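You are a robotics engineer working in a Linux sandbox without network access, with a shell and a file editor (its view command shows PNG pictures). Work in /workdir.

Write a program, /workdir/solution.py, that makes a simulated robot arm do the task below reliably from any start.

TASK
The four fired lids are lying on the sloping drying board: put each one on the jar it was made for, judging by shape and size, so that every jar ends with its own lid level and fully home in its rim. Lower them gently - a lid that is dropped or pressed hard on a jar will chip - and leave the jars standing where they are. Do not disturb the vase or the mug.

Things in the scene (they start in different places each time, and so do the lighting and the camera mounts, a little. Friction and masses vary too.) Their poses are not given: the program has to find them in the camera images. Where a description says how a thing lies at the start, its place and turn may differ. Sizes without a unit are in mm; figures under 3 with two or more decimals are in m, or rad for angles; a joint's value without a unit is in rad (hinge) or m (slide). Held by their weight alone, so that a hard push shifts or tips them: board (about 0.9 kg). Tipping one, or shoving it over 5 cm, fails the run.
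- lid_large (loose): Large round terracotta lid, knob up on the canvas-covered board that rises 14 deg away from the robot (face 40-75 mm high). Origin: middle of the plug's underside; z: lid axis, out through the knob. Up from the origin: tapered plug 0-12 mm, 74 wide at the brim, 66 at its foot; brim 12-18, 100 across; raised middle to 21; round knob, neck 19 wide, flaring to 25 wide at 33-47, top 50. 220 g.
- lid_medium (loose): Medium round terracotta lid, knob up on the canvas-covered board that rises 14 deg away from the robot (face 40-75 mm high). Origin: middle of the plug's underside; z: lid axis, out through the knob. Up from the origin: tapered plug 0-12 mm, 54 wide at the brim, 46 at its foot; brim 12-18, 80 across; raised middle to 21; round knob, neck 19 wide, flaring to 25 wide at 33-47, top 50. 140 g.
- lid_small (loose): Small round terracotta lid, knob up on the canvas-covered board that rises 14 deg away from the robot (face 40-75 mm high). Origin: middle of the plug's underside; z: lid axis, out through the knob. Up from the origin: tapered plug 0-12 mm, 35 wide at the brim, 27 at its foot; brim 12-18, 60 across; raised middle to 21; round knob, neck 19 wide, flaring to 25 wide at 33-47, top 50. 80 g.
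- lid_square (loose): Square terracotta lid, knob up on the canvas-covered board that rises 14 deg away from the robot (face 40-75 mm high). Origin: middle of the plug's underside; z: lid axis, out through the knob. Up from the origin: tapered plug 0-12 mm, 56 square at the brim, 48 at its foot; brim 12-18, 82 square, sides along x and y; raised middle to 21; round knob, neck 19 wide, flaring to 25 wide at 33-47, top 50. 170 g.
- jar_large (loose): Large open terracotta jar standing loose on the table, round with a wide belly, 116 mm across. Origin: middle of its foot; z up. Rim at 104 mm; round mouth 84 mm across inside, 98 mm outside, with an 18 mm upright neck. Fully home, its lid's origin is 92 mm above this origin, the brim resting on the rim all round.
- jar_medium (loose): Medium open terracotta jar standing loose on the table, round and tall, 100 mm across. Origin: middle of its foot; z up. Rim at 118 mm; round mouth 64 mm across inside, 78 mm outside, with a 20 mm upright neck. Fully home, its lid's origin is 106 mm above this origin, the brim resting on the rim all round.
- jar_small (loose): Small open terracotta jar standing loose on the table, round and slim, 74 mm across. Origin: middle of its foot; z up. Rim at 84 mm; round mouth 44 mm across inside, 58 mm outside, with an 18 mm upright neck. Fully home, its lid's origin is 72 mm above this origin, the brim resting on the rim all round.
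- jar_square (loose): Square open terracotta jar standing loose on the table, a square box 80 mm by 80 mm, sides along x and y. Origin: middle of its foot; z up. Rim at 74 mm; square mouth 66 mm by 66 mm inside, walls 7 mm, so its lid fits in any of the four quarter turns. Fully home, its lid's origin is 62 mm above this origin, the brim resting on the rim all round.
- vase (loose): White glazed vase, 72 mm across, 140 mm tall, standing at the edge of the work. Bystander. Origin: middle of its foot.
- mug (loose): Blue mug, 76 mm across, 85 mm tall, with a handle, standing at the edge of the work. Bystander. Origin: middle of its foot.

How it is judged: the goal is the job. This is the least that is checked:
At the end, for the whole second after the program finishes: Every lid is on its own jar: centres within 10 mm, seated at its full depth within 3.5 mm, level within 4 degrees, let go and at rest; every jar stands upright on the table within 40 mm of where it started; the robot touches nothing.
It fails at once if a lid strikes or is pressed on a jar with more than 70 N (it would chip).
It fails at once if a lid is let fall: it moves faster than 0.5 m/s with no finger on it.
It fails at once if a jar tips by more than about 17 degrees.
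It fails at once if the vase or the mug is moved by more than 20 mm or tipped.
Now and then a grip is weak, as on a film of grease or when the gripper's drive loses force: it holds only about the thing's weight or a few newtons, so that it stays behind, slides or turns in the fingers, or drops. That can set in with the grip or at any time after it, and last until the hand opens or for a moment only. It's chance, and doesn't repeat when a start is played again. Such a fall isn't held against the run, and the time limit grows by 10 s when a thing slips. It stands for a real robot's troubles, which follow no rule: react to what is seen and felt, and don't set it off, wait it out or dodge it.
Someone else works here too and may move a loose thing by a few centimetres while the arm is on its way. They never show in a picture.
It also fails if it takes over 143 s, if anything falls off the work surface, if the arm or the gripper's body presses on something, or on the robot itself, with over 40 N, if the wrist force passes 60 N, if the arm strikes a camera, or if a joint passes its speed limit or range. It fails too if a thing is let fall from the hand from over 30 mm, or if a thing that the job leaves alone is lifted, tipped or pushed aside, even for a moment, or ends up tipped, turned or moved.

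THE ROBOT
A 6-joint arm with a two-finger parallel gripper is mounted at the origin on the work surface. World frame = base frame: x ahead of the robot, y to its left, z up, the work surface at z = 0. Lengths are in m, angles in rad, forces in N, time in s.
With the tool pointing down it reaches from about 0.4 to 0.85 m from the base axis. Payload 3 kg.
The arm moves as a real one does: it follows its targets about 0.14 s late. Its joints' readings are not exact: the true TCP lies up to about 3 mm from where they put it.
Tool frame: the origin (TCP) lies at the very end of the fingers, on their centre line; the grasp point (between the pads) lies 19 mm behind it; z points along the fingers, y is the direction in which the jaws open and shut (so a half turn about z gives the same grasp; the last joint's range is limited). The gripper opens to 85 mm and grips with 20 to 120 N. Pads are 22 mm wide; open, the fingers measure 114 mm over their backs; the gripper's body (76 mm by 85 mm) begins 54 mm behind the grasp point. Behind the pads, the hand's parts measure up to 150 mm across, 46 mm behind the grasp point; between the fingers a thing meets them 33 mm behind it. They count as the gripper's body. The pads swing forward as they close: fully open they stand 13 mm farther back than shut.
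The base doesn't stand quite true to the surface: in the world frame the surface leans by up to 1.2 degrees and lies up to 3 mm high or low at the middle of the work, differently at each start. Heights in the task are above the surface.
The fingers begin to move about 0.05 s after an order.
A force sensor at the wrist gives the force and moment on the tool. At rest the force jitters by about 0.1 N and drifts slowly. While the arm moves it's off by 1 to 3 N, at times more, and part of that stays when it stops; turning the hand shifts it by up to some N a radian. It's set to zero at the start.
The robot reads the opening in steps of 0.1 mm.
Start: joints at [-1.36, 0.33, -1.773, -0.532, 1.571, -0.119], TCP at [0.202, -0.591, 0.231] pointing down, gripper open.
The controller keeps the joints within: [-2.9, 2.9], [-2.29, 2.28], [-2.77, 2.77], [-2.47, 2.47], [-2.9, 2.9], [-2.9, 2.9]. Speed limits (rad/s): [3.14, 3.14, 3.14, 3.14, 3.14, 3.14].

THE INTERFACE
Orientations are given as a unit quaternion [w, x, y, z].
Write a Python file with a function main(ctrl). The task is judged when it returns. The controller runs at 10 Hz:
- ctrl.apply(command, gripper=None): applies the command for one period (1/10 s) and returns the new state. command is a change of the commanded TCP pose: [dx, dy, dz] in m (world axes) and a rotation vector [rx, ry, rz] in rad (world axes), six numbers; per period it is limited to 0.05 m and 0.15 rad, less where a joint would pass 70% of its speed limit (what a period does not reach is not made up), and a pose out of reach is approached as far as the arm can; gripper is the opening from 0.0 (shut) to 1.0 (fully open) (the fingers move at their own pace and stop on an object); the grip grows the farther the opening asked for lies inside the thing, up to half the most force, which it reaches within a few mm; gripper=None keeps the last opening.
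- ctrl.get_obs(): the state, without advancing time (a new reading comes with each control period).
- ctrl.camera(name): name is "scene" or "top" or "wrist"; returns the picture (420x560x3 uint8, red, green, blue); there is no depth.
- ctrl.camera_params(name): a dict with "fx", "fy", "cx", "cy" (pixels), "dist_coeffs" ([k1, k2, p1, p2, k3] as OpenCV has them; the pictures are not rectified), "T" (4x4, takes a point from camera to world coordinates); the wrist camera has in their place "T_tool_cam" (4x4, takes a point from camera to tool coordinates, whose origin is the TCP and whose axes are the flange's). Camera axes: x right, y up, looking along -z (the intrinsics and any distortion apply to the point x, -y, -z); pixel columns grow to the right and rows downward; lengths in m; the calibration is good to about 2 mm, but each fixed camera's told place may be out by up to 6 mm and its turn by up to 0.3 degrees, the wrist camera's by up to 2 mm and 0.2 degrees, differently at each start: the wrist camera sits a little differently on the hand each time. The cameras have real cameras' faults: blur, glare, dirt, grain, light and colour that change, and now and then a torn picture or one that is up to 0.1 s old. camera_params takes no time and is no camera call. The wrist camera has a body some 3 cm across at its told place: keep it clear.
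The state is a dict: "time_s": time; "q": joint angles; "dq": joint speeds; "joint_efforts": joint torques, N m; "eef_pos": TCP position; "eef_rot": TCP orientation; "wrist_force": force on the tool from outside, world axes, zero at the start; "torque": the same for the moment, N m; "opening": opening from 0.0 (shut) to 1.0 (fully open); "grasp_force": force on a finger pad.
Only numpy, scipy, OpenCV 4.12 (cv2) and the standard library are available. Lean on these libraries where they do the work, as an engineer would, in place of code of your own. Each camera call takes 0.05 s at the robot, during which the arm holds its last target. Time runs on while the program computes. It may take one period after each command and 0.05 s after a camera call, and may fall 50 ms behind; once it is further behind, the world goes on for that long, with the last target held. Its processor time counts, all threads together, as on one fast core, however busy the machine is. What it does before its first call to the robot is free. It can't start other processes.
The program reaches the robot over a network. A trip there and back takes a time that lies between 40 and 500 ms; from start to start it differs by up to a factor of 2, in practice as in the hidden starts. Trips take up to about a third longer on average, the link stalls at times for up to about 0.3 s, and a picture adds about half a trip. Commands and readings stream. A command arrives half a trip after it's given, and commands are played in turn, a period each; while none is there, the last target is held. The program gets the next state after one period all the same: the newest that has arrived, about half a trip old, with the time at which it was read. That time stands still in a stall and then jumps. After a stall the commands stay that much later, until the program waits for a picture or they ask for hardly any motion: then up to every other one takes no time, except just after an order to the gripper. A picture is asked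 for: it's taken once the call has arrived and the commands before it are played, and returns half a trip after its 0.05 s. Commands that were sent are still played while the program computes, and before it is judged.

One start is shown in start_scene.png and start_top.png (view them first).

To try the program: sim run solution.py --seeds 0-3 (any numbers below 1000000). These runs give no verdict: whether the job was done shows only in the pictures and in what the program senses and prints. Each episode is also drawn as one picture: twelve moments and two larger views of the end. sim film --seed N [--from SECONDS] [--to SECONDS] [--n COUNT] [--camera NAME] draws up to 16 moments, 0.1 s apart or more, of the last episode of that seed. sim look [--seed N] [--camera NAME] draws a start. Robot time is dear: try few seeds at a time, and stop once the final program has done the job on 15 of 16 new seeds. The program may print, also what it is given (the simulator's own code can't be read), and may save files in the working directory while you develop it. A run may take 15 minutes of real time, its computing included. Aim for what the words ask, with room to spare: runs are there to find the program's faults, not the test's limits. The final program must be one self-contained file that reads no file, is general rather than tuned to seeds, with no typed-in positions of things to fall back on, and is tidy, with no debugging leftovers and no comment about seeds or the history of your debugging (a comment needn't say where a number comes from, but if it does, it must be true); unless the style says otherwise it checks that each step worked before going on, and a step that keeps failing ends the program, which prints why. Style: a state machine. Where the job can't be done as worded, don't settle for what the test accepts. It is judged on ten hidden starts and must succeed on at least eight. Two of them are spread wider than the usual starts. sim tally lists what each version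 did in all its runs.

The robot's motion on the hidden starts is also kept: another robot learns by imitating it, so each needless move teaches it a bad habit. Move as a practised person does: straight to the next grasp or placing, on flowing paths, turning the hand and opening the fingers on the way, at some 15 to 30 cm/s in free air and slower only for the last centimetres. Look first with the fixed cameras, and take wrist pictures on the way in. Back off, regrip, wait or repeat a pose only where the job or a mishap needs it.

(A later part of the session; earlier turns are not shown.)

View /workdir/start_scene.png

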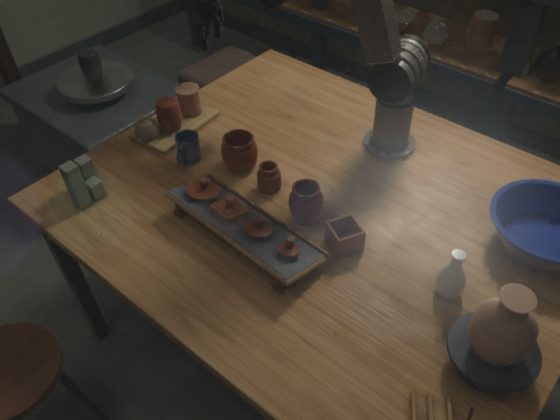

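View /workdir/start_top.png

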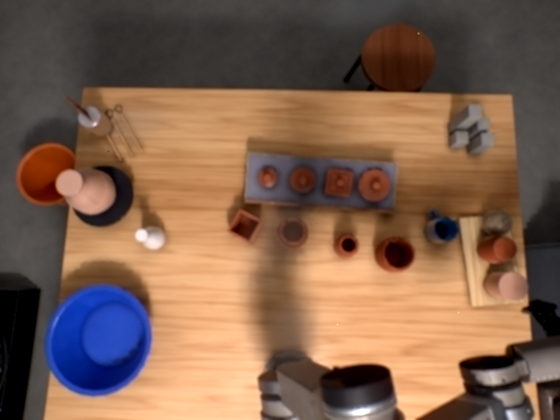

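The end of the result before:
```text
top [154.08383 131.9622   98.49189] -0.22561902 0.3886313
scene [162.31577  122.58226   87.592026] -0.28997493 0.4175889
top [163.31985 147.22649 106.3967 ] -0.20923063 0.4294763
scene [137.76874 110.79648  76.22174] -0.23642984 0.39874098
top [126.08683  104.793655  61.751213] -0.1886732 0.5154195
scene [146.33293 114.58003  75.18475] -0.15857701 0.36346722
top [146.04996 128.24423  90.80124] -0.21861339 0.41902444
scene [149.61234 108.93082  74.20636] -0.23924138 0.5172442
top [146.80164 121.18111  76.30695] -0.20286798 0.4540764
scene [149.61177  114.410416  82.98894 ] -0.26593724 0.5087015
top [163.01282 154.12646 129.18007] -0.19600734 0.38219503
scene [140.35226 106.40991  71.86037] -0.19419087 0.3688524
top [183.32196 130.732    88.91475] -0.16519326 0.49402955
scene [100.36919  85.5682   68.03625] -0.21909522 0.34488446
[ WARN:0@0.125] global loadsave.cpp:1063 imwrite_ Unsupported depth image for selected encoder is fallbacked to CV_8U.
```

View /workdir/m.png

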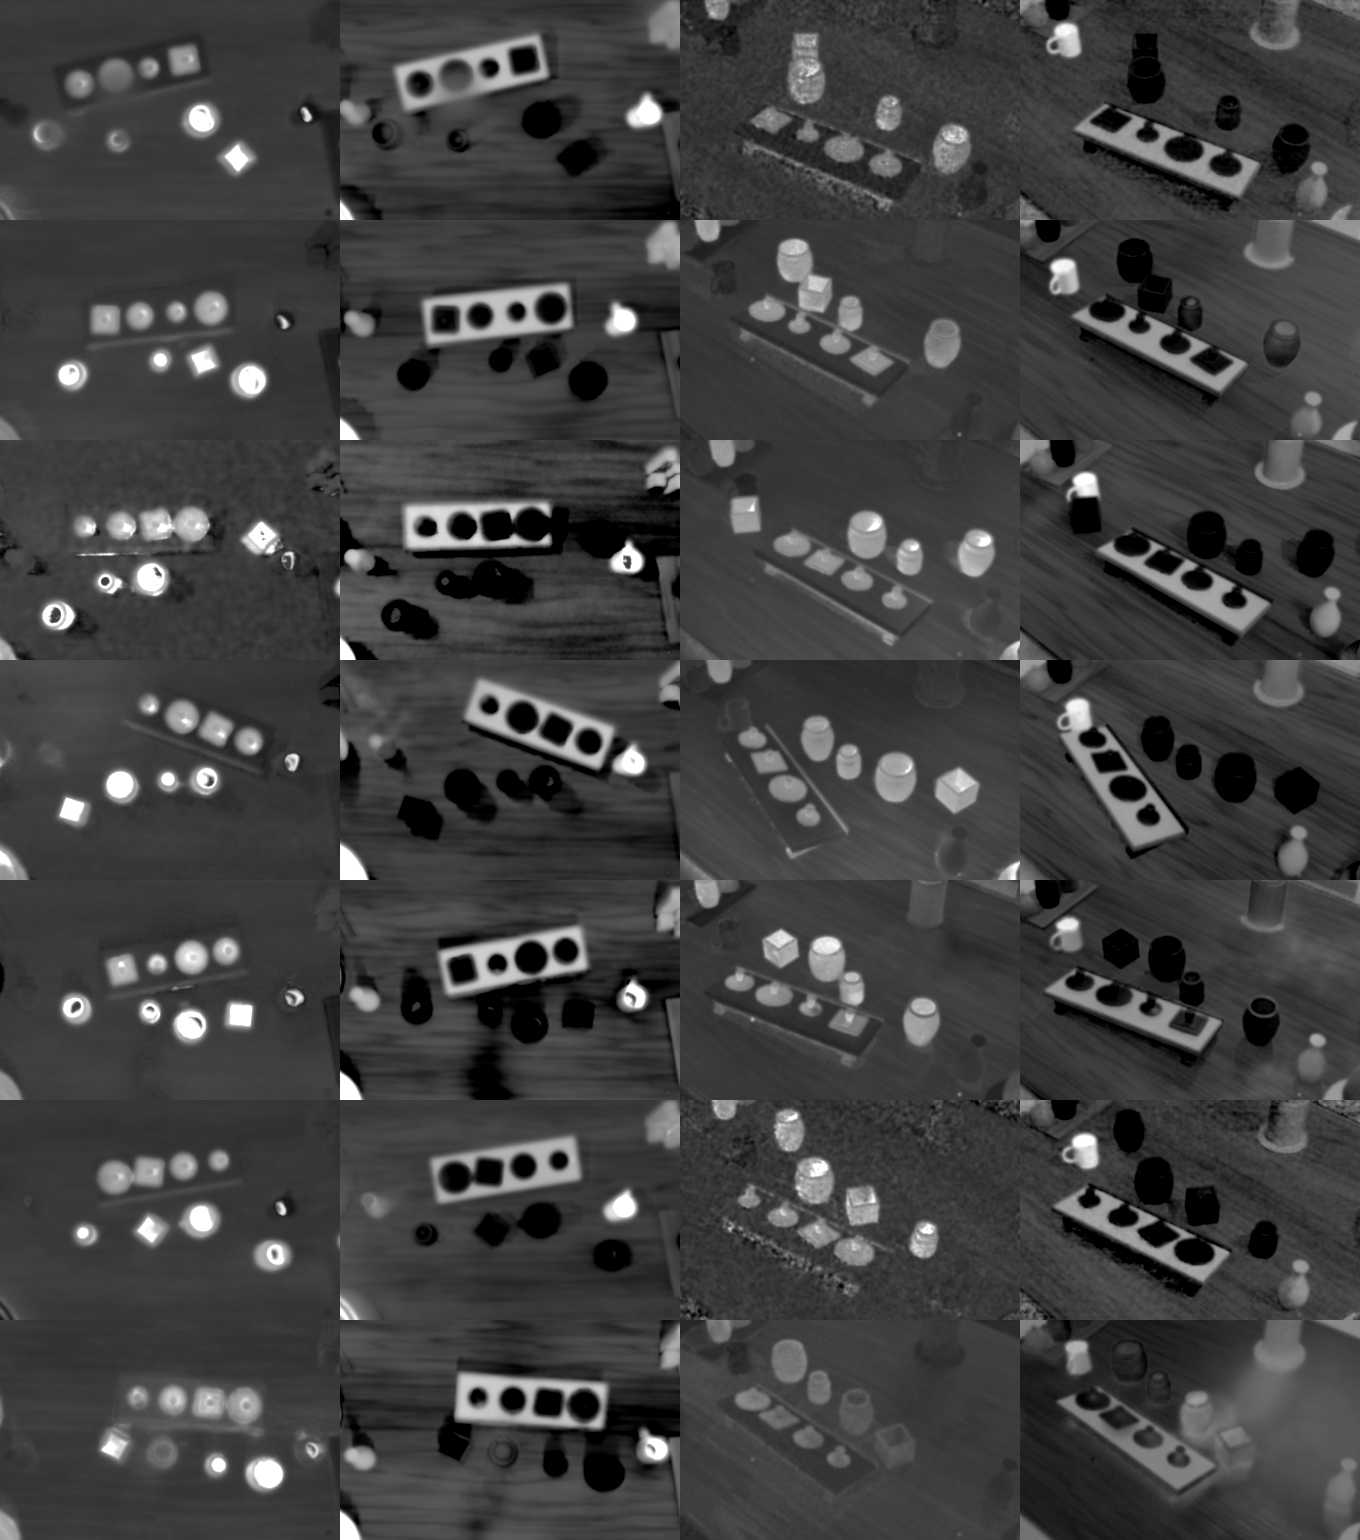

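```bash
cd /workdir; cat > t2.py <<'E'
import cv2,numpy as np,pickle
np.set_printoptions(precision=4,suppress=True)
D=[pickle.load(open(f'data/s{i}.pkl','rb')) for i in range(6)]
def proj(p,P):
    T=p['T'];c=(P-T[:3,3])@T[:3,:3];x=c[...,0]/-c[...,2];y=c[...,1]/c[...,2];r=x*x+y*y;k=p['dist_coeffs'];f=1+k[0]*r+k[1]*r*r
    return np.stack([p['fx']*x*f+p['cx'],p['fy']*y*f+p['cy']],-1).astype(np.float32)
def feats(im):
    im=cv2.GaussianBlur(im.astype(np.float32),(0,0),.6);w=np.median(im[110:320,130:470].reshape(-1,3),0)
    r,g,b=np.moveaxis(im/w,2,0);s=(r+g+b)/3+.1
    return ((r-g)+.45*(b-g))/s,(b-r)/s
X,Y=np.meshgrid(np.arange(.25,1,.002),np.arange(-.5,.5,.002),indexing='ij')
for d in D:
  for n in('top','scene'):
    c,g=feats(d[n][0]);Z=X*0+.0575
    for it in range(3):
        o=cv2.remap(g,proj(d[n+'_p'],np.stack([X,Y,Z],-1)),None,1)
        m=cv2.morphologyEx((o>.3).astype(np.uint8),cv2.MORPH_CLOSE,np.ones((3,3)))
        cs,_=cv2.findContours(m,0,1);k=max(cs,key=cv2.contourArea);(u,v),(w,h),a=cv2.minAreaRect(k)
        if w<h:w,h,a=h,w,a-90
        cx,cy,yaw=.25+v*.002,-.5+u*.002,-np.radians(a)
        Z=.0575+np.tan(np.radians(14))*((X-cx)*np.cos(yaw)+(Y-cy)*np.sin(yaw))
    print(n,np.array([cx,cy,np.degrees(yaw),w*2,h*2]))
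# jars side-on
out=[]
for d in (D[3],D[2]):
    c,_=feats(d['top'][0]);o=cv2.remap(c,proj(d['top_p'],np.stack([X,Y,X*0+.07],-1)),None,1)
    n,l,st,ce=cv2.connectedComponentsWithStats((o>.25).astype(np.uint8));row=[]
    for i in sorted(range(1,n),key=lambda i:ce[i][1]):
        if st[i,4]<700 or len(row)==4: continue
        p=np.array([.25+ce[i][1]*.002,-.5+ce[i][0]*.002,.05]);u=proj(d['scene_p'],p).astype(int)
        row.append(cv2.resize(np.mean(d['scene'],0)[u[1]-32:u[1]+32,u[0]-32:u[0]+32,::-1],None,fx=6,fy=6,interpolation=2))
    out.append(np.hstack(row))
cv2.imwrite('m.png',np.vstack(out).clip(0,255).astype(np.uint8))
E
python3 t2.py
```

View /workdir/m.png

```text
top [  0.6658   0.0857  12.4127 503.0412 150.1666]
scene [  0.6265   0.0749  13.9283 468.9151 143.5087]
top [  0.5876   0.009    5.1944 503.5598 152.2811]
scene [  0.5785   0.0043   5.4038 463.7137 144.5977]
top [  0.6255   0.0673   2.0454 506.6769 152.3315]
scene [  0.5978   0.0727   3.1995 460.6597 138.5787]
top [  0.6587  -0.1047 -19.5367 470.9099 143.553 ]
scene [  0.6321  -0.1775 -20.0754 627.1794 141.7463]
top [  0.6407  -0.0326  10.5392 500.8933 152.408 ]
scene [  0.6135  -0.0405  11.7805 470.8006 145.0502]
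top [  0.663   -0.0319   8.427  494.5285 149.1133]
scene [  0.645   -0.0357   9.9262 466.3134 142.5339]
```

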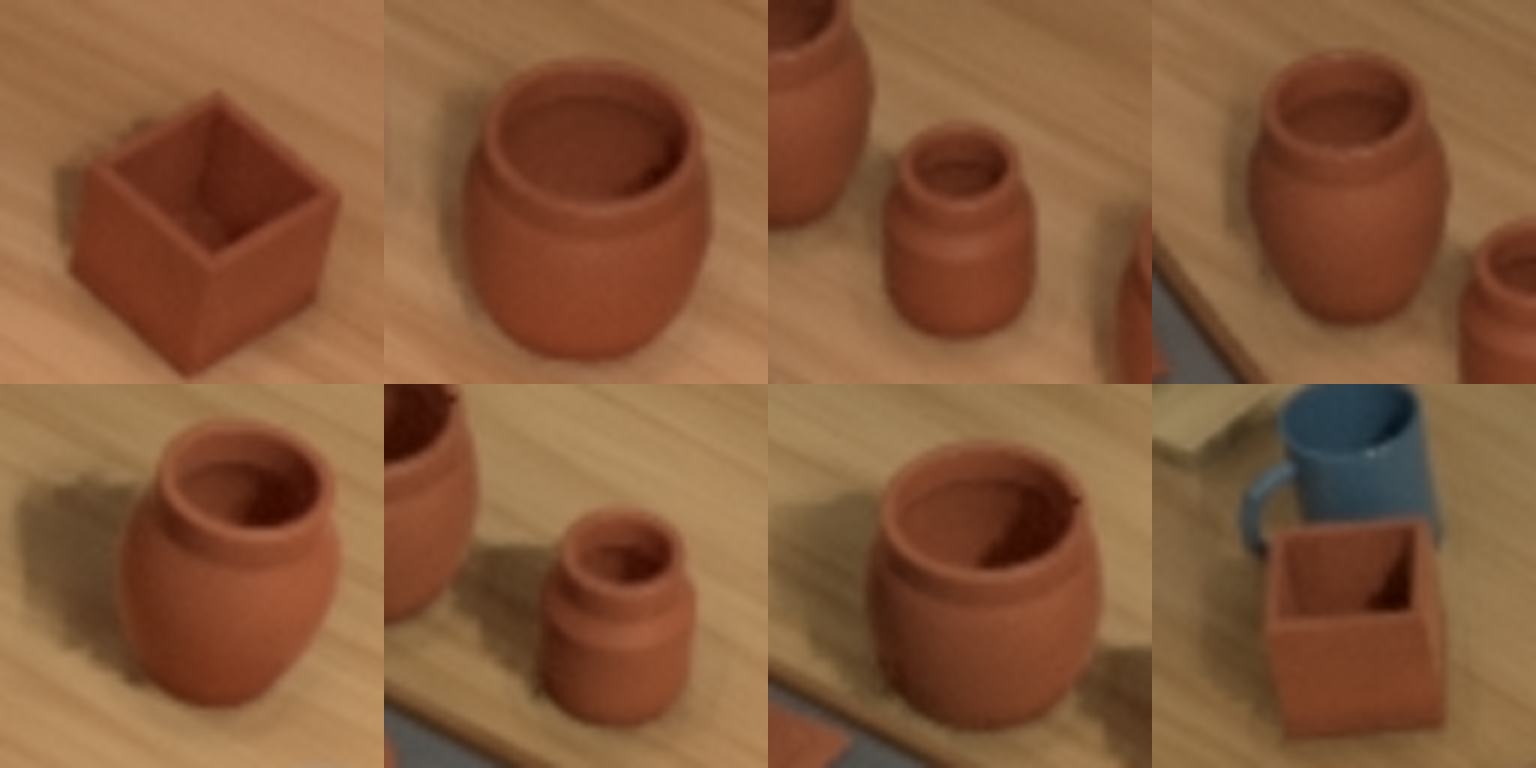

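```bash
cd /workdir; cat >> t2.py <<'E'
rows=[]
for d in D:
    print(d['top_p']['T'][:3,2:].T.ravel(),d['scene_p']['T'][:3,2:].T.ravel())
for d in D[:4]:
    rows.append(np.hstack([cv2.remap(d[n][k],proj(d[n+'_p'],np.stack([X,Y,X*0+.0575],-1)),None,1) for n,k in(('top',0),('top',1),('scene',0))]))
cv2.imwrite('m.png',np.vstack(rows)[...,::-1])
E
python3 t2.py|tail -6
```

View /workdir/m.png

```text
[-0.1729 -0.0079  0.9849  0.3237  0.0132  1.1919] [0.5351 0.4319 0.726  1.2805 0.6667 1.1129]
[-0.1643  0.0016  0.9864  0.325   0.038   1.2142] [0.5593 0.4325 0.7072 1.3009 0.6565 1.0529]
[-0.1797  0.0115  0.9836  0.3119  0.0363  1.2167] [0.5323 0.4432 0.7213 1.295  0.6714 1.0994]
[-0.1667 -0.0158  0.9859  0.3061  0.0302  1.2103] [0.5212 0.4411 0.7306 1.2769 0.6634 1.1071]
[-0.1727 -0.0143  0.9849  0.3217  0.0287  1.2175] [0.5612 0.4459 0.6973 1.3081 0.6986 1.0819]
[-0.1679  0.0019  0.9858  0.3171  0.0273  1.2   ] [0.533  0.4386 0.7235 1.287  0.6473 1.1003]
```

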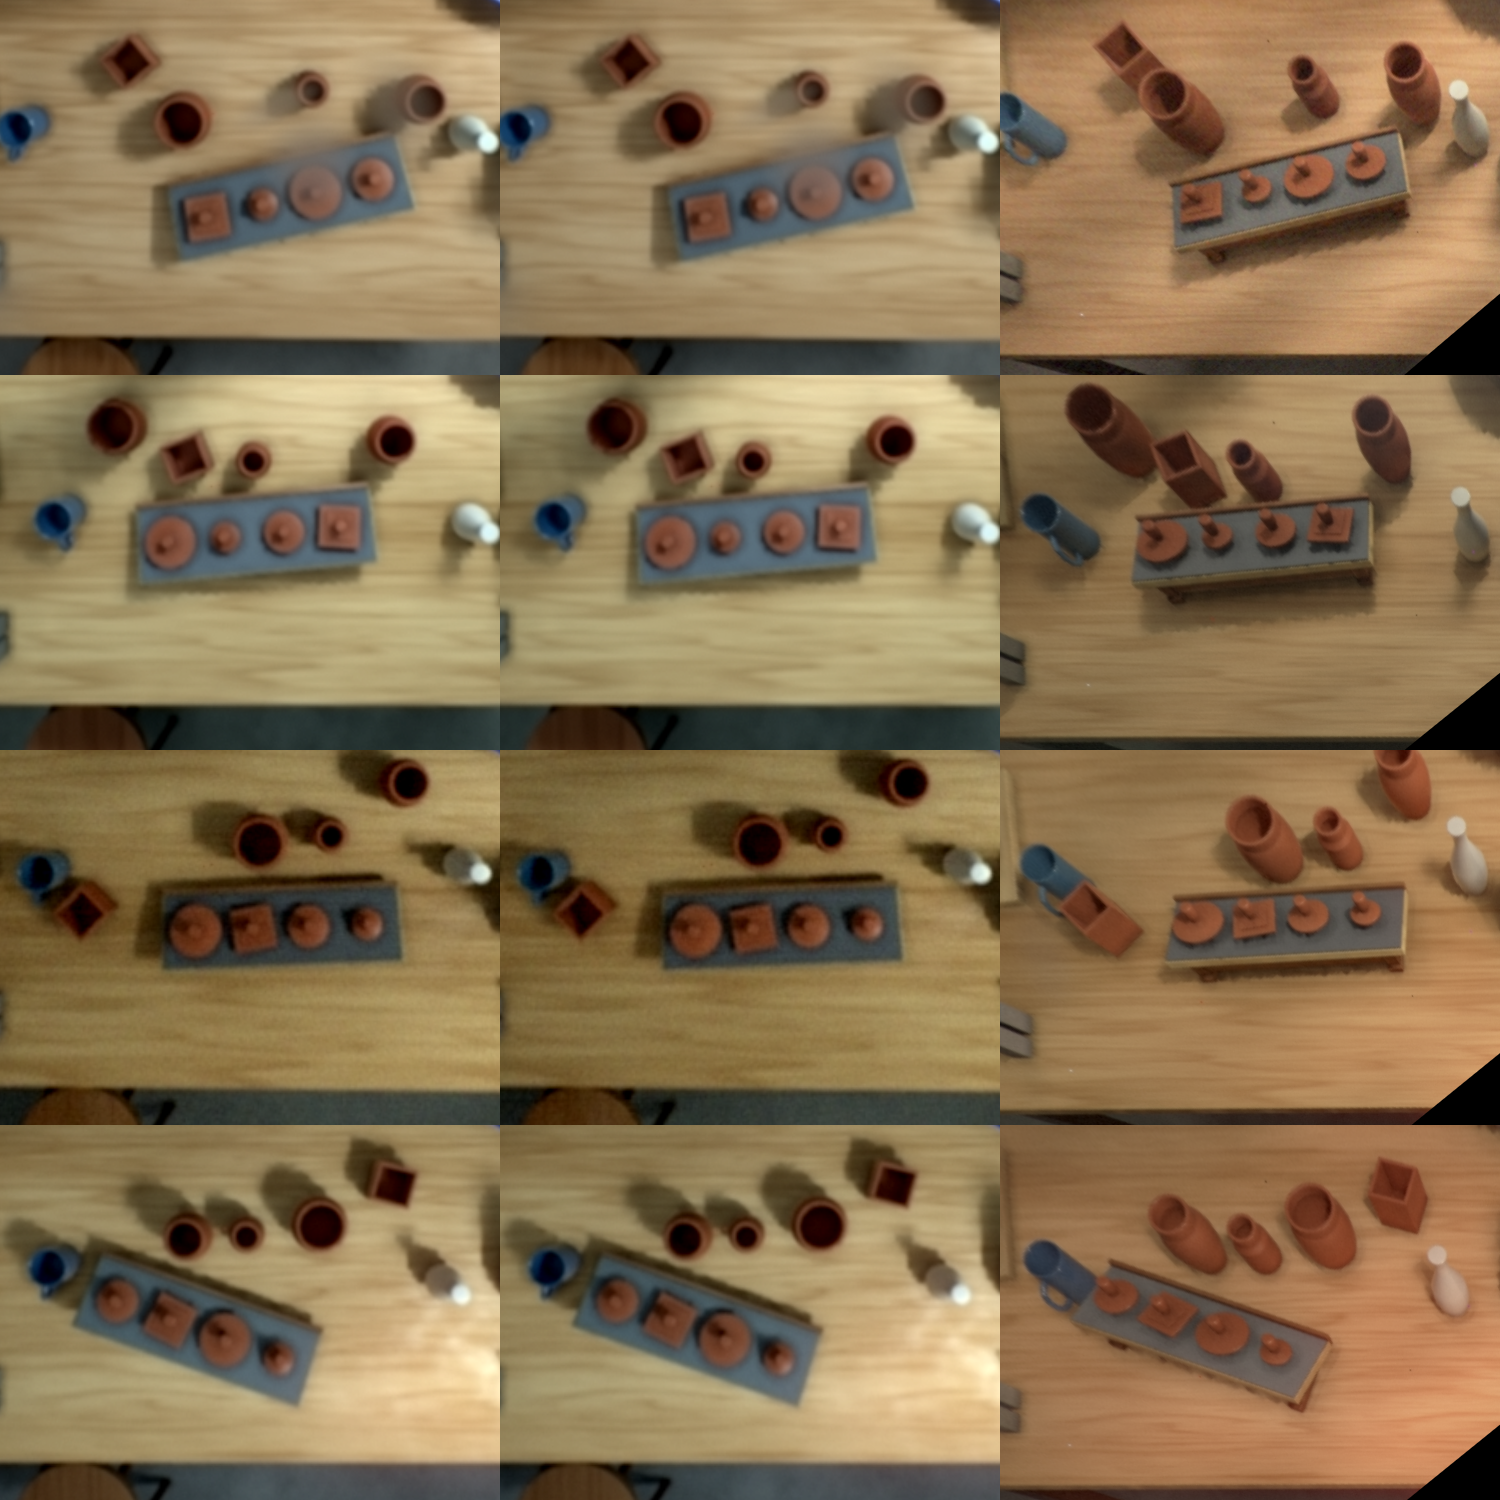

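```bash
cd /workdir; mkdir -p src; cat > src/a_model.py <<'E'
"""Put four terracotta lids from the drying board on their jars.

The fixed cameras find and tell apart the lids and jars by their silhouettes.
The wrist camera refines each pose on the way in, and the wrist force tells
when a lid is home. `Job` is the state machine that runs the work.
"""
from dataclasses import dataclass
from enum import Enum, auto

import cv2
import numpy as np
from scipy.interpolate import BPoly
from scipy.ndimage import gaussian_filter1d, maximum_filter
from scipy.optimize import least_squares, linear_sum_assignment
from scipy.spatial.transform import Rotation

cv2.setNumThreads(1)

MM = 1e-3
PERIOD = 0.1
UP = np.array([0.0, 0.0, 1.0])
QUARTER = np.pi / 2

BOARD_SLOPE = np.radians(14)
BOARD_HEIGHT = 57.5 * MM
BOARD_HALF = np.array([72, 232]) * MM
PLUG_DEPTH = 12 * MM
BRIM_TOP = 18 * MM
KNOB_TOP = 50 * MM
KNOB_WIDTH = 25 * MM

# Widths in mm of each lid's plug foot, plug top and brim.
LID_WIDTHS = {"large": (66, 74, 100), "medium": (46, 54, 80),
              "small": (27, 35, 60), "square": (48, 56, 82)}
# (height, width) in mm up each jar's outside; the last two entries are its neck.
JAR_PROFILES = {
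    "large": [(0, 84), (25, 106), (55, 116), (72, 112), (86, 98), (104, 98)],
    "medium": [(0, 64), (30, 88), (62, 100), (80, 96), (98, 78), (118, 78)],
    "small": [(0, 62), (12, 74), (54, 74), (66, 58), (84, 58)],
    "square": [(0, 80), (60, 80), (74, 80)],
}
JAR_WALL = 7


# ---------------------------------------------------------------- geometry

@dataclass(frozen=True)
class Pose:
    p: np.ndarray
    R: np.ndarray

    def __matmul__(self, other):
        return Pose(self.apply(other.p), self.R @ other.R)

    def apply(self, points):
        return points @ self.R.T + self.p

    def inverse(self):
        return Pose(-self.p @ self.R, self.R.T)

    def shifted(self, offset):
        return Pose(self.p + offset, self.R)

    @property
    def axis(self):
        return self.R[:, 2]

    @property
    def yaw(self):
        return np.arctan2(self.R[1, 0], self.R[0, 0])


def turn(rotvec):
    return Rotation.from_rotvec(rotvec).as_matrix()


def angle_between(a, b):
    return np.arccos(np.clip(a @ b, -1, 1))


def swing(a, b):
    """The least rotation that takes unit vector a to b."""
    return Rotation.align_vectors(b, a)[0].as_matrix()


def wrap(angle, period):
    return (angle + period / 2) % period - period / 2


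def ring(height, width, square):
    """Corners of a level section of a thing; sizes in mm."""
    if square:
        flat = np.array([[1, 1], [-1, 1], [-1, -1], [1, -1]])
    else:
        angles = np.linspace(0, 2 * np.pi, 48, endpoint=False)
        flat = np.column_stack([np.cos(angles), np.sin(angles)])
    return np.column_stack([flat * width / 2, np.full(len(flat), height)]) * MM


@dataclass(eq=False)
class Thing:
    """A rigid thing as a union of convex parts, with its latest known pose."""
    name: str
    parts: list
    square: bool = False
    crease: np.ndarray = None  # an edge inside the silhouette: a jar's mouth, a knob's top
    pose: Pose = None

    @property
    def radius(self):
        return max(np.hypot(part[:, 0], part[:, 1]).max() for part in self.parts)

    @property
    def height(self):
        return self.parts[-1][:, 2].max()

    def turns(self, pose, count=6):
        """Poses about the thing's own axis that look different."""
        angles = np.arange(count) * QUARTER / count if self.square else [0.0]
        return [Pose(pose.p, pose.R @ turn(UP * a)) for a in angles]


def make_thing(name, size, sections, crease):
    square = size == "square"
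    parts = [np.vstack([ring(z, w, square) for z, w in part]) for part in sections]
    return Thing(f"{size} {name}", parts, square, crease)


def make_lid(size):
    foot, plug, brim = LID_WIDTHS[size]
    lid = make_thing("lid", size, [[(0, foot), (12, plug)], [(12, brim), (18, brim)]],
                     ring(47, 25, False))
    knob = [(18, 19), (33, 25), (47, 25), (50, 19)]
    lid.parts.append(np.vstack([ring(z, w, False) for z, w in knob]))
    return lid


def make_jar(size):
    profile = JAR_PROFILES[size]
    rim, width = profile[-1]
    return make_thing("jar", size, [profile[:-1], profile[-2:]],
                      ring(rim, width - 2 * JAR_WALL, size == "square"))


def make_board():
    return Thing("board", [ring(0, 2 / MM, True) * np.append(BOARD_HALF, 0)])


E
cat > src/b_vision.py <<'E'
# ------------------------------------------------------------------ vision

class View:
    """A picture, the camera's pose when it was taken, and its colour maps.

    The maps are differences of log colours, so light and white balance only
    add a constant: `clay` is high on terracotta, `canvas` on the board.
    """

    def __init__(self, image, params, pose):
        self.pose = pose
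        self.K = np.array([[params["fx"], 0, params["cx"]],
                           [0, params["fy"], params["cy"]], [0, 0, 1]])
        self.dist = np.asarray(params["dist_coeffs"], float)
        self.log = cv2.log(cv2.GaussianBlur(image.astype(np.float32), (0, 0), 0.7) + 12)
        red, green, blue = cv2.split(self.log)
        clay, canvas = red - 1.5 * green + 0.5 * blue, blue - red
        middle = np.s_[100:320:4, 80:480:4]
        self.clay = np.clip(clay - np.percentile(clay[middle], 35), -0.05, 0.35)
        self.canvas = np.clip(canvas - np.median(canvas[middle]), 0, 0.6)

    def project(self, points):
        local = (points - self.pose.p) @ self.pose.R
        flat = local[..., :2] * [1, -1] / np.maximum(-local[..., 2:], 0.02)
        r2 = np.minimum((flat ** 2).sum(-1, keepdims=True), 2)
        k1, k2, _, _, k3 = self.dist
        return flat * (1 + r2 * (k1 + r2 * (k2 + r2 * k3))) * np.diag(self.K)[:2] + self.K[:2, 2]

    def on_plane(self, pixel, point, normal):
        """Where the pixel's ray meets a plane."""
        x, y = cv2.undistortPoints(np.array([[pixel]], float), self.K, self.dist).ravel()
        ray = self.pose.R @ [x, -y, -1]
        return self.pose.p + ray * ((point - self.pose.p) @ normal) / (ray @ normal)

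    def hulls(self, thing, pose):
        return [cv2.convexHull(self.project(pose.apply(part)).astype(np.float32))[:, 0]
                for part in thing.parts]

    def clear_of(self, things, margin):
        """Mask of the pixels that lie more than `margin` pixels from all the things."""
        hulls = [hull for thing in things for hull in self.hulls(thing, thing.pose)]
        return 1 - grow(fill(hulls, self.clay.shape), margin)


def fill(hulls, shape):
    mask = np.zeros(shape, np.uint8)
    for hull in hulls:
        cv2.fillConvexPoly(mask, np.round(hull * 16).astype(np.int32), 1, shift=4)
    return mask


def grow(mask, pixels):
    return cv2.dilate(mask, cv2.getStructuringElement(cv2.MORPH_ELLIPSE, (2 * pixels + 1,) * 2))


def sample(image, pixels):
    return cv2.remap(image, pixels.astype(np.float32), None, cv2.INTER_LINEAR)


def match(view, thing, poses, reach, clear=None, evidence=None, step=1):
    """Slide the thing's silhouette up to `reach` (m) from each pose, in its own plane.

    Returns the best correlation between silhouette and evidence, and the pose
    that gives it. Only `clear` pixels count; every `step`-th one is used.
    """
    evidence = view.clay if evidence is None else evidence
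    clear = np.ones_like(evidence) if clear is None else clear.astype(np.float32)
    if step > 1:
        evidence = cv2.blur(evidence, (step, step))
    band, fine = 4, 4
    best = (-1.0, poses[0])
    for pose in poses:
        centre = pose.apply(UP * thing.height / 2)
        hulls = [hull / step for hull in view.hulls(thing, pose)]
        low = np.floor(np.vstack(hulls).min(0)) - band
        size = (np.ceil(np.vstack(hulls).max(0)) + band + 1 - low).astype(int)
        mask = fill([(hull - low + 0.5) * fine - 0.5 for hull in hulls], size[::-1] * fine)
        inside = cv2.resize(mask.astype(np.float32), size, interpolation=cv2.INTER_AREA)
        support = grow((inside > 0.5).astype(np.uint8), band).astype(np.float32)

        slack = int(reach * view.K[0, 0] / np.linalg.norm(centre - view.pose.p) / step) + 1
        crop = np.column_stack([np.eye(2) / step, slack - low])
        seen, value = (cv2.warpAffine(m, crop, size + 2 * slack) for m in (clear, evidence))
        n, n_in, total, total_in, squares = (
            cv2.matchTemplate(a, b, cv2.TM_CCORR) for a, b in (
                (seen, support), (seen, inside), (seen * value, support),
                (seen * value, inside), (seen * value ** 2, support)))
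        n = np.maximum(n, 1)
        # The floors keep faint patches and barely visible silhouettes from scoring well.
        spread = (squares - total ** 2 / n + n * 0.02 ** 2) \
            * (n_in - n_in ** 2 / n + 0.005 * support.sum())
        score = (total_in - total * n_in / n) / np.sqrt(np.maximum(spread, 1e-6))
        _, peak, _, place = cv2.minMaxLoc(score)
        if peak > best[0]:
            pixel = view.project(centre) + (np.array(place) - slack) * step
            best = (peak, pose.shifted(view.on_plane(pixel, centre, pose.axis) - centre))
    return best


def in_work_area(point):
    return point[0] > 0.1 and abs(point[1]) < 0.6 and 0.3 < np.hypot(*point[:2]) < 0.92


def clay_spots(view, plane, clear):
    """Points of a plane, in the work area, at the middles of terracotta patches; plainest first."""
    heat = cv2.GaussianBlur(np.minimum(view.clay, 0.2) * clear, (0, 0), 7)
    rows, cols = np.nonzero((heat == maximum_filter(heat, 13)) & (heat > 0.04))
    spots = [view.on_plane((cols[i], rows[i]), plane.p, plane.axis)
             for i in np.argsort(-heat[rows, cols])]
    return [spot for spot in spots if in_work_area(spot)]


def find_board(top, scene, board):
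    """The board's match score and pose."""
    def poses(place, yaws):
        return [Pose(np.append(place[:2], BOARD_HEIGHT), turn(UP * yaw) @ turn([0, -BOARD_SLOPE, 0]))
                for yaw in yaws]

    middle = top.on_plane(top.K[:2, 2], UP * BOARD_HEIGHT, UP)
    _, pose = match(top, board, poses(middle, np.radians(np.arange(-56, 57, 8))), 0.35,
                    evidence=top.canvas, step=4)
    near = poses(top.on_plane(top.project(pose.p), UP * BOARD_HEIGHT, UP),
                 pose.yaw + np.radians(np.arange(-6, 7, 2)))
    scores, found = zip(*(match(view, board, near, 0.03, view.clay < 0.12, view.canvas, step=2)
                          for view in (top, scene)))
    return np.mean(scores), poses(np.mean([f.p for f in found], 0),
                                  [np.mean([f.yaw for f in found])])[0]


def match_both(top, scene, thing, pose):
    """Match a thing near a pose in both fixed views; the top view places it best."""
    top_score, pose = match(top, thing, thing.turns(pose), 0.02)
    scene_score, other = match(scene, thing, [pose], 0.02)
    return (top_score + scene_score) / 2, pose.shifted(0.25 * (other.p - pose.p))


def identify(top, scene, things, places):
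    """Give each thing the place whose silhouette suits it; returns the worst match's score."""
    if len(places) < len(things):
        return 0.0
    found = [[match_both(top, scene, thing, place) for place in places] for thing in things]
    scores = np.array([[score for score, _ in row] for row in found])
    rows, cols = linear_sum_assignment(scores, maximize=True)
    for row, col in zip(rows, cols):
        things[row].pose = found[row][col][1]
    return scores[rows, cols].min()


def over_board(board, point, margin=0.0):
    return np.all(np.abs(board.pose.inverse().apply(point)[:2]) < BOARD_HALF + margin)


def survey(top, scene, board, lids, jars):
    """Locate the board, the lids on it and the jars around it; returns the worst match's score."""
    board_score, board.pose = find_board(top, scene, board)
    off_board = top.clear_of([board], 0)
    brim = board.pose.axis * BRIM_TOP
    lid_places = [Pose(spot - brim, board.pose.R)
                  for spot in clay_spots(top, board.pose.shifted(brim), 1 - off_board)[:6]]
    jar_places = [Pose(spot * [1, 1, 0], np.eye(3))
                  for spot in clay_spots(top, Pose(UP * 0.06, np.eye(3)), off_board)[:8]]
    return min(board_score, identify(top, scene, lids, lid_places),
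               identify(top, scene, jars, jar_places))


E
cat > t3.py <<'E'
import pickle,time,glob,sys
exec(open('src/a_model.py').read()+open('src/b_vision.py').read().replace("    rows, cols = linear_sum","    print(scores.round(2))\n    rows, cols = linear_sum"))
np.set_printoptions(precision=3,suppress=True)
D=[pickle.load(open(f'data/s{i}.pkl','rb')) for i in range(6)]
D.append(dict(D[1],top=[cv2.imread('start_top.png')[...,::-1]],scene=[cv2.imread('start_scene.png')[...,::-1]],scene_p=D[0]['scene_p']))
rows=[]
for d in D:
    t=time.process_time()
    V=[View(d[n][0],d[n+'_p'],Pose(d[n+'_p']['T'][:3,3],d[n+'_p']['T'][:3,:3])) for n in('top','scene')]
    b=make_board();L=[make_lid(s) for s in LID_WIDTHS];J=[make_jar(s) for s in LID_WIDTHS]
    print(survey(*V,b,L,J),time.process_time()-t,b.pose.p,np.degrees(b.pose.yaw))
    row=[]
    for v,n in zip(V,('top','scene')):
        im=cv2.resize(d[n][0][...,::-1],None,fx=2,fy=2,interpolation=2)
        for th in [b]+L+J:
            if th.pose is None: continue
            for h in v.hulls(th,th.pose): cv2.polylines(im,[np.round((h*2+.5)*16).astype(np.int32)],True,(0,255,0),1,cv2.LINE_AA,4)
        row.append(im[230:640,300:880])
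    rows.append(np.vstack(row))
rows.append(rows[0]*0)
cv2.imwrite('m.png',np.vstack([np.hstack(rows[:4]),np.hstack(rows[4:])]))
E
OMP_NUM_THREADS=1 python3 t3.py
```

View /workdir/m.png

```text
[[0.77 0.84 0.66 0.39]
 [0.75 0.66 0.86 0.63]
 [0.6  0.53 0.7  0.85]
 [0.86 0.73 0.72 0.48]]
[[0.78 0.61 0.63 0.45 0.25]
 [0.77 0.68 0.74 0.55 0.27]
 [0.51 0.66 0.5  0.81 0.28]
 [0.68 0.72 0.57 0.6  0.29]]
0.7166289985179901 0.29409699499999997 [0.636 0.076 0.058] 12.999999999999998
[[0.88 0.8  0.71 0.43]
 [0.69 0.74 0.88 0.68]
 [0.49 0.54 0.65 0.85]
 [0.77 0.85 0.75 0.53]]
[[0.84 0.7  0.63 0.42 0.17 0.08]
 [0.82 0.86 0.72 0.53 0.19 0.07]
 [0.52 0.65 0.66 0.85 0.23 0.09]
 [0.69 0.76 0.81 0.6  0.21 0.07]]
0.8144165575504303 0.303349423 [0.576 0.009 0.058] 6.000000000000001
[[0.79 0.75 0.76 0.54]
 [0.59 0.63 0.82 0.74]
 [0.47 0.52 0.57 0.83]
 [0.66 0.77 0.76 0.59]]
[[0.87 0.66 0.72 0.47 0.24]
 [0.8  0.69 0.83 0.57 0.18]
 [0.54 0.7  0.48 0.8  0.19]
 [0.66 0.75 0.71 0.64 0.24]]
0.7482738494873047 0.2788665639999999 [0.601 0.069 0.058] 3.0000000000000004
[[0.89 0.79 0.69 0.46]
 [0.69 0.75 0.9  0.71]
 [0.5  0.55 0.7  0.89]
 [0.77 0.86 0.76 0.55]]
[[0.87 0.67 0.71 0.44 0.25 0.17 0.12]
 [0.84 0.72 0.85 0.56 0.33 0.15 0.1 ]
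 [0.52 0.69 0.63 0.85 0.45 0.15 0.19]
 [0.72 0.86 0.75 0.57 0.31 0.18 0.12]]
0.844268262386322 0.322832429 [ 0.659 -0.101  0.058] -19.0
[[0.88 0.79 0.73 0.48]
 [0.61 0.69 0.88 0.69]
 [0.49 0.52 0.63 0.86]
 [0.73 0.84 0.76 0.54]]
[[0.84 0.68 0.69 0.38 0.09 0.12]
 [0.86 0.73 0.81 0.5  0.13 0.15]
 [0.53 0.7  0.48 0.82 0.2  0.18]
 [0.67 0.84 0.69 0.55 0.07 0.12]]
0.8143789768218994 0.30279389300000004 [ 0.619 -0.039  0.058] 11.999999999999998
[[0.83 0.73 0.73 0.51]
 [0.67 0.72 0.87 0.7 ]
 [0.48 0.53 0.65 0.85]
 [0.71 0.82 0.76 0.55]]
[[0.86 0.76 0.68 0.47 0.2  0.19]
 [0.79 0.87 0.77 0.59 0.22 0.2 ]
 [0.49 0.63 0.67 0.87 0.27 0.28]
 [0.69 0.71 0.84 0.61 0.25 0.25]]
0.8244524002075195 0.3110847379999999 [ 0.642 -0.03   0.058] 9.0
[[0.82 0.72 0.73 0.48]
 [0.66 0.63 0.79 0.67]
 [0.43 0.49 0.5  0.62]
 [0.71 0.79 0.74 0.55]]
[[0.87 0.56 0.45 0.65 0.13 0.13 0.07 0.05]
 [0.81 0.58 0.58 0.71 0.17 0.17 0.13 0.08]
 [0.49 0.54 0.85 0.44 0.21 0.21 0.22 0.23]
 [0.64 0.6  0.62 0.58 0.2  0.18 0.15 0.13]]
0.6025991290807724 0.3607226670000001 [ 0.601 -0.087  0.058] -4.0
```

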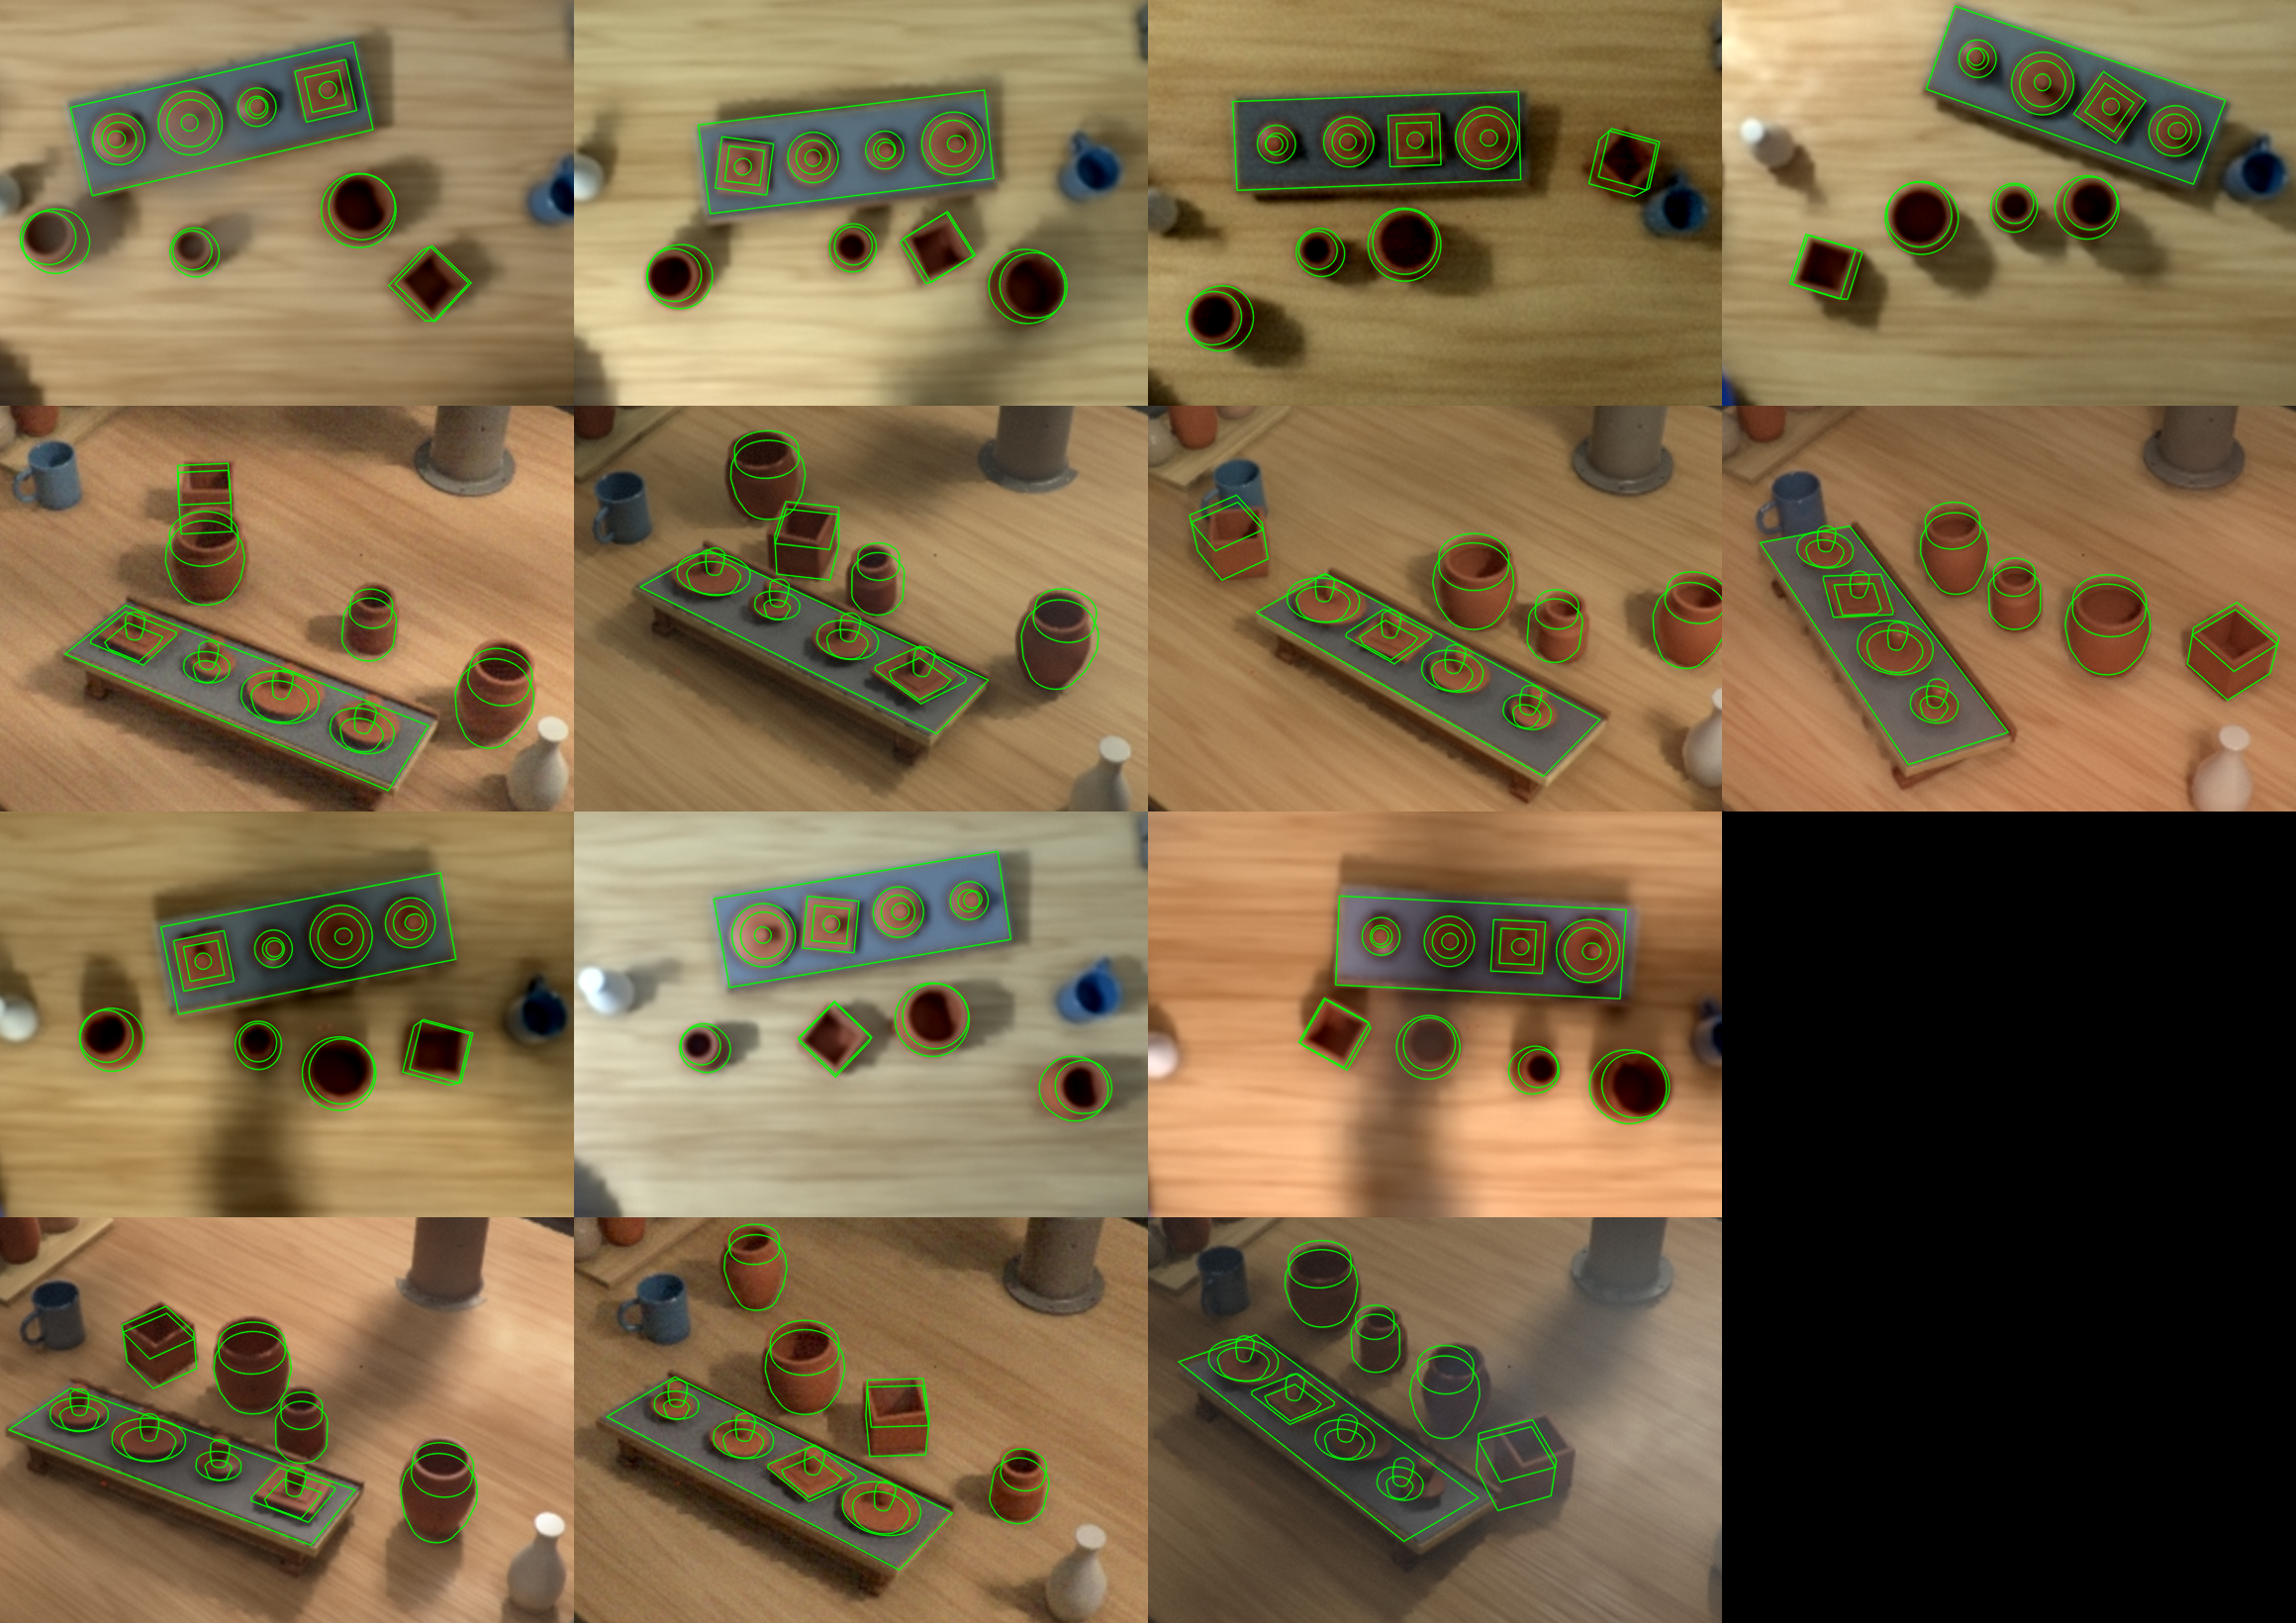

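```bash
cd /workdir; cat > src/z_rec.py <<'E'


import pickle as _pk, time as _time
_main = main
class _Rec:
    def __init__(s,c): s.c=c; s.log=[]; s.pics=[]; s.notes=[]
    def apply(s,cmd,gripper=None):
        o=s.c.apply(cmd,gripper); s.log.append((np.array(cmd),gripper,o)); return o
    def get_obs(s): return s.c.get_obs()
    def camera_params(s,n): return s.c.camera_params(n)
    def camera(s,n):
        a=s.c.get_obs(); im=s.c.camera(n); s.pics.append(dict(name=n,im=im,before=a,after=s.c.get_obs(),k=len(s.log))); return im
def NOTE(**k): _R.notes.append(dict(k,pic=len(_R.pics)-1,k=len(_R.log)))
def main(ctrl):
    global _R
    _R=_Rec(ctrl); P={n:ctrl.camera_params(n) for n in('top','scene','wrist')}
    key='%.5f'%P['top']['T'][0,3]; print('KEY',key)
    try: _main(_R)
    finally: _pk.dump(dict(log=_R.log,pics=_R.pics,notes=_R.notes,P=P),open('data/r_%s.pkl'%key,'wb'))
E
cat > src/x_explore.py <<'E'
FLIP=np.diag([1.,-1,-1])
def main(ctrl):
    def tool(o): return Pose(o['eef_pos'],Rotation.from_quat(o['eef_rot'],scalar_first=True).as_matrix())
    def look(n):
        im=ctrl.camera(n);p=ctrl.camera_params(n)
        T=p['T_tool_cam' if n=='wrist' else 'T'];c=Pose(T[:3,3],T[:3,:3])
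        return View(im,p,tool(ctrl.get_obs())@c if n=='wrist' else c)
    S=dict(c=tool(ctrl.get_obs()))
    def go(g,v=.2,grip=None):
        c=S['c'];d=g.p-c.p;r=Rotation.from_matrix(g.R@c.R.T).as_rotvec()
        n=int(max(np.linalg.norm(d)/v*10,np.linalg.norm(r)/.07,4));s=np.diff((1-np.cos(np.linspace(0,np.pi,n+1)))/2)
        for k in s: ctrl.apply(np.r_[d,r]*k,grip)
        S['c']=g
    def wait(n,g=None):
        for _ in range(n): ctrl.apply(np.zeros(6),g)
    def guard(dr,dist,st):
        f0=ctrl.get_obs()['wrist_force']
        for i in range(int(dist/st)):
            o=ctrl.apply(np.r_[dr*st,0,0,0]);S['c']=S['c'].shifted(dr*st)
            if (f0-o['wrist_force'])@dr>3: print('touch',i*st);return True
    b=make_board();L=[make_lid(s) for s in LID_WIDTHS];J=[make_jar(s) for s in LID_WIDTHS]
    print(survey(look('top'),look('scene'),b,L,J))
    for l,j in zip(L,J):
        g=lambda h:Pose(l.pose.apply(UP*(.026+h)),b.pose.R@FLIP)
        go(g(.14),grip=.6);go(g(.055),.1)
        for _ in range(3): v=look('wrist');NOTE(what=l.name,p=l.pose.p,R=l.pose.R)
        s,l.pose=match(v,l,l.turns(l.pose,18),.04,step=2);print(l.name,s,l.pose.p)
        go(g(.012),.06);wait(2)
        if guard(-b.pose.axis,.012,.001): go(S['c'].shifted(b.pose.axis*.006))
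        wait(8,.15);look('wrist');held=S['c'].inverse()@l.pose;NOTE(what='held '+l.name,p=held.p,R=held.R)
        go(g(.13));yaw=l.pose.yaw+(wrap(j.pose.yaw-l.pose.yaw,QUARTER) if j.square else 0)
        t=lambda h:Pose(j.pose.p+UP*(j.height-.012+h),turn(UP*yaw))@held.inverse()
        go(t(.19-j.height));go(t(.06));wait(2);look('wrist');NOTE(what=j.name,p=j.pose.p,R=j.pose.R)
        go(t(.04));wait(2);v=look('wrist');NOTE(what=j.name,p=j.pose.p,R=j.pose.R)
        l.pose=S['c']@held;cl=v.clear_of([l],5);cl[270:]=0
        s,j.pose=match(v,j,j.turns(j.pose,30),.02,cl,step=2);print(j.name,s,j.pose.p)
        yaw=l.pose.yaw+(wrap(j.pose.yaw-l.pose.yaw,QUARTER) if j.square else 0)
        look('scene');look('top')
        go(t(.018),.05);wait(2);guard(-UP,.03,.0007);wait(4);look('wrist');wait(5,.6);go(t(.05));wait(1);look('wrist');look('scene');go(t(.19-j.height))
E
cat > run.sh <<'E'
#!/bin/bash
# usage: run.sh program seeds
sim run $1 --seeds $2 > last.txt; cat last.txt >> all.txt; cat last.txt
awk '/^seed/{s=$2;sub(":","",s)} /KEY/{print "mv data/r_"$2".pkl data/run"s".pkl"}' last.txt | sh
E
chmod +x run.sh; cat src/a_model.py src/b_vision.py src/x_explore.py src/z_rec.py > explore.py; ./run.sh explore.py 1; ls data pics
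```

```text
seed 1: ran (60.58 s, 0.54 s of it while the program computed)
  peaks (forces smoothed over 0.04 s; joint_speed as a share of its limit): {'wrist_N': 31.24, 'joint_speed': 0.41}
  printed:
    KEY 0.32496
    0.8171546161174774
    large lid 0.8308002948760986 [ 0.59110403 -0.16286261  0.05669657]
    large jar 0.7895784378051758 [ 3.58473380e-01 -2.71305314e-01  4.16333634e-17]
    touch 0.0154
    medium lid 0.9063994884490967 [0.5702016  0.06242532 0.05738498]
    medium jar 0.7960517406463623 [ 3.82932905e-01  2.73723801e-01 -6.24500451e-17]
    touch 0.0161
    small lid 0.9042788743972778 [ 0.58126238 -0.05289426  0.05712219]
    small jar 0.7987683415412903 [4.24416388e-01 1.31813758e-03 3.46944695e-17]
    touch 0.0147
    square lid 0.8357111215591431 [0.55988263 0.17183548 0.0576777 ]
    square jar 0.6956353187561035 [ 4.19585183e-01 -1.35770982e-01 -7.63278329e-17]
    touch 0.0161
seed 1 drawn, picture: /workdir/pics/film_7_1.png
1 run
data:
run1.pkl
s0.pkl
s1.pkl
s2.pkl
s3.pkl
s4.pkl
s5.pkl

pics:
film_7_1.png
look_1.png
look_2.png
look_3.png
look_4.png
```

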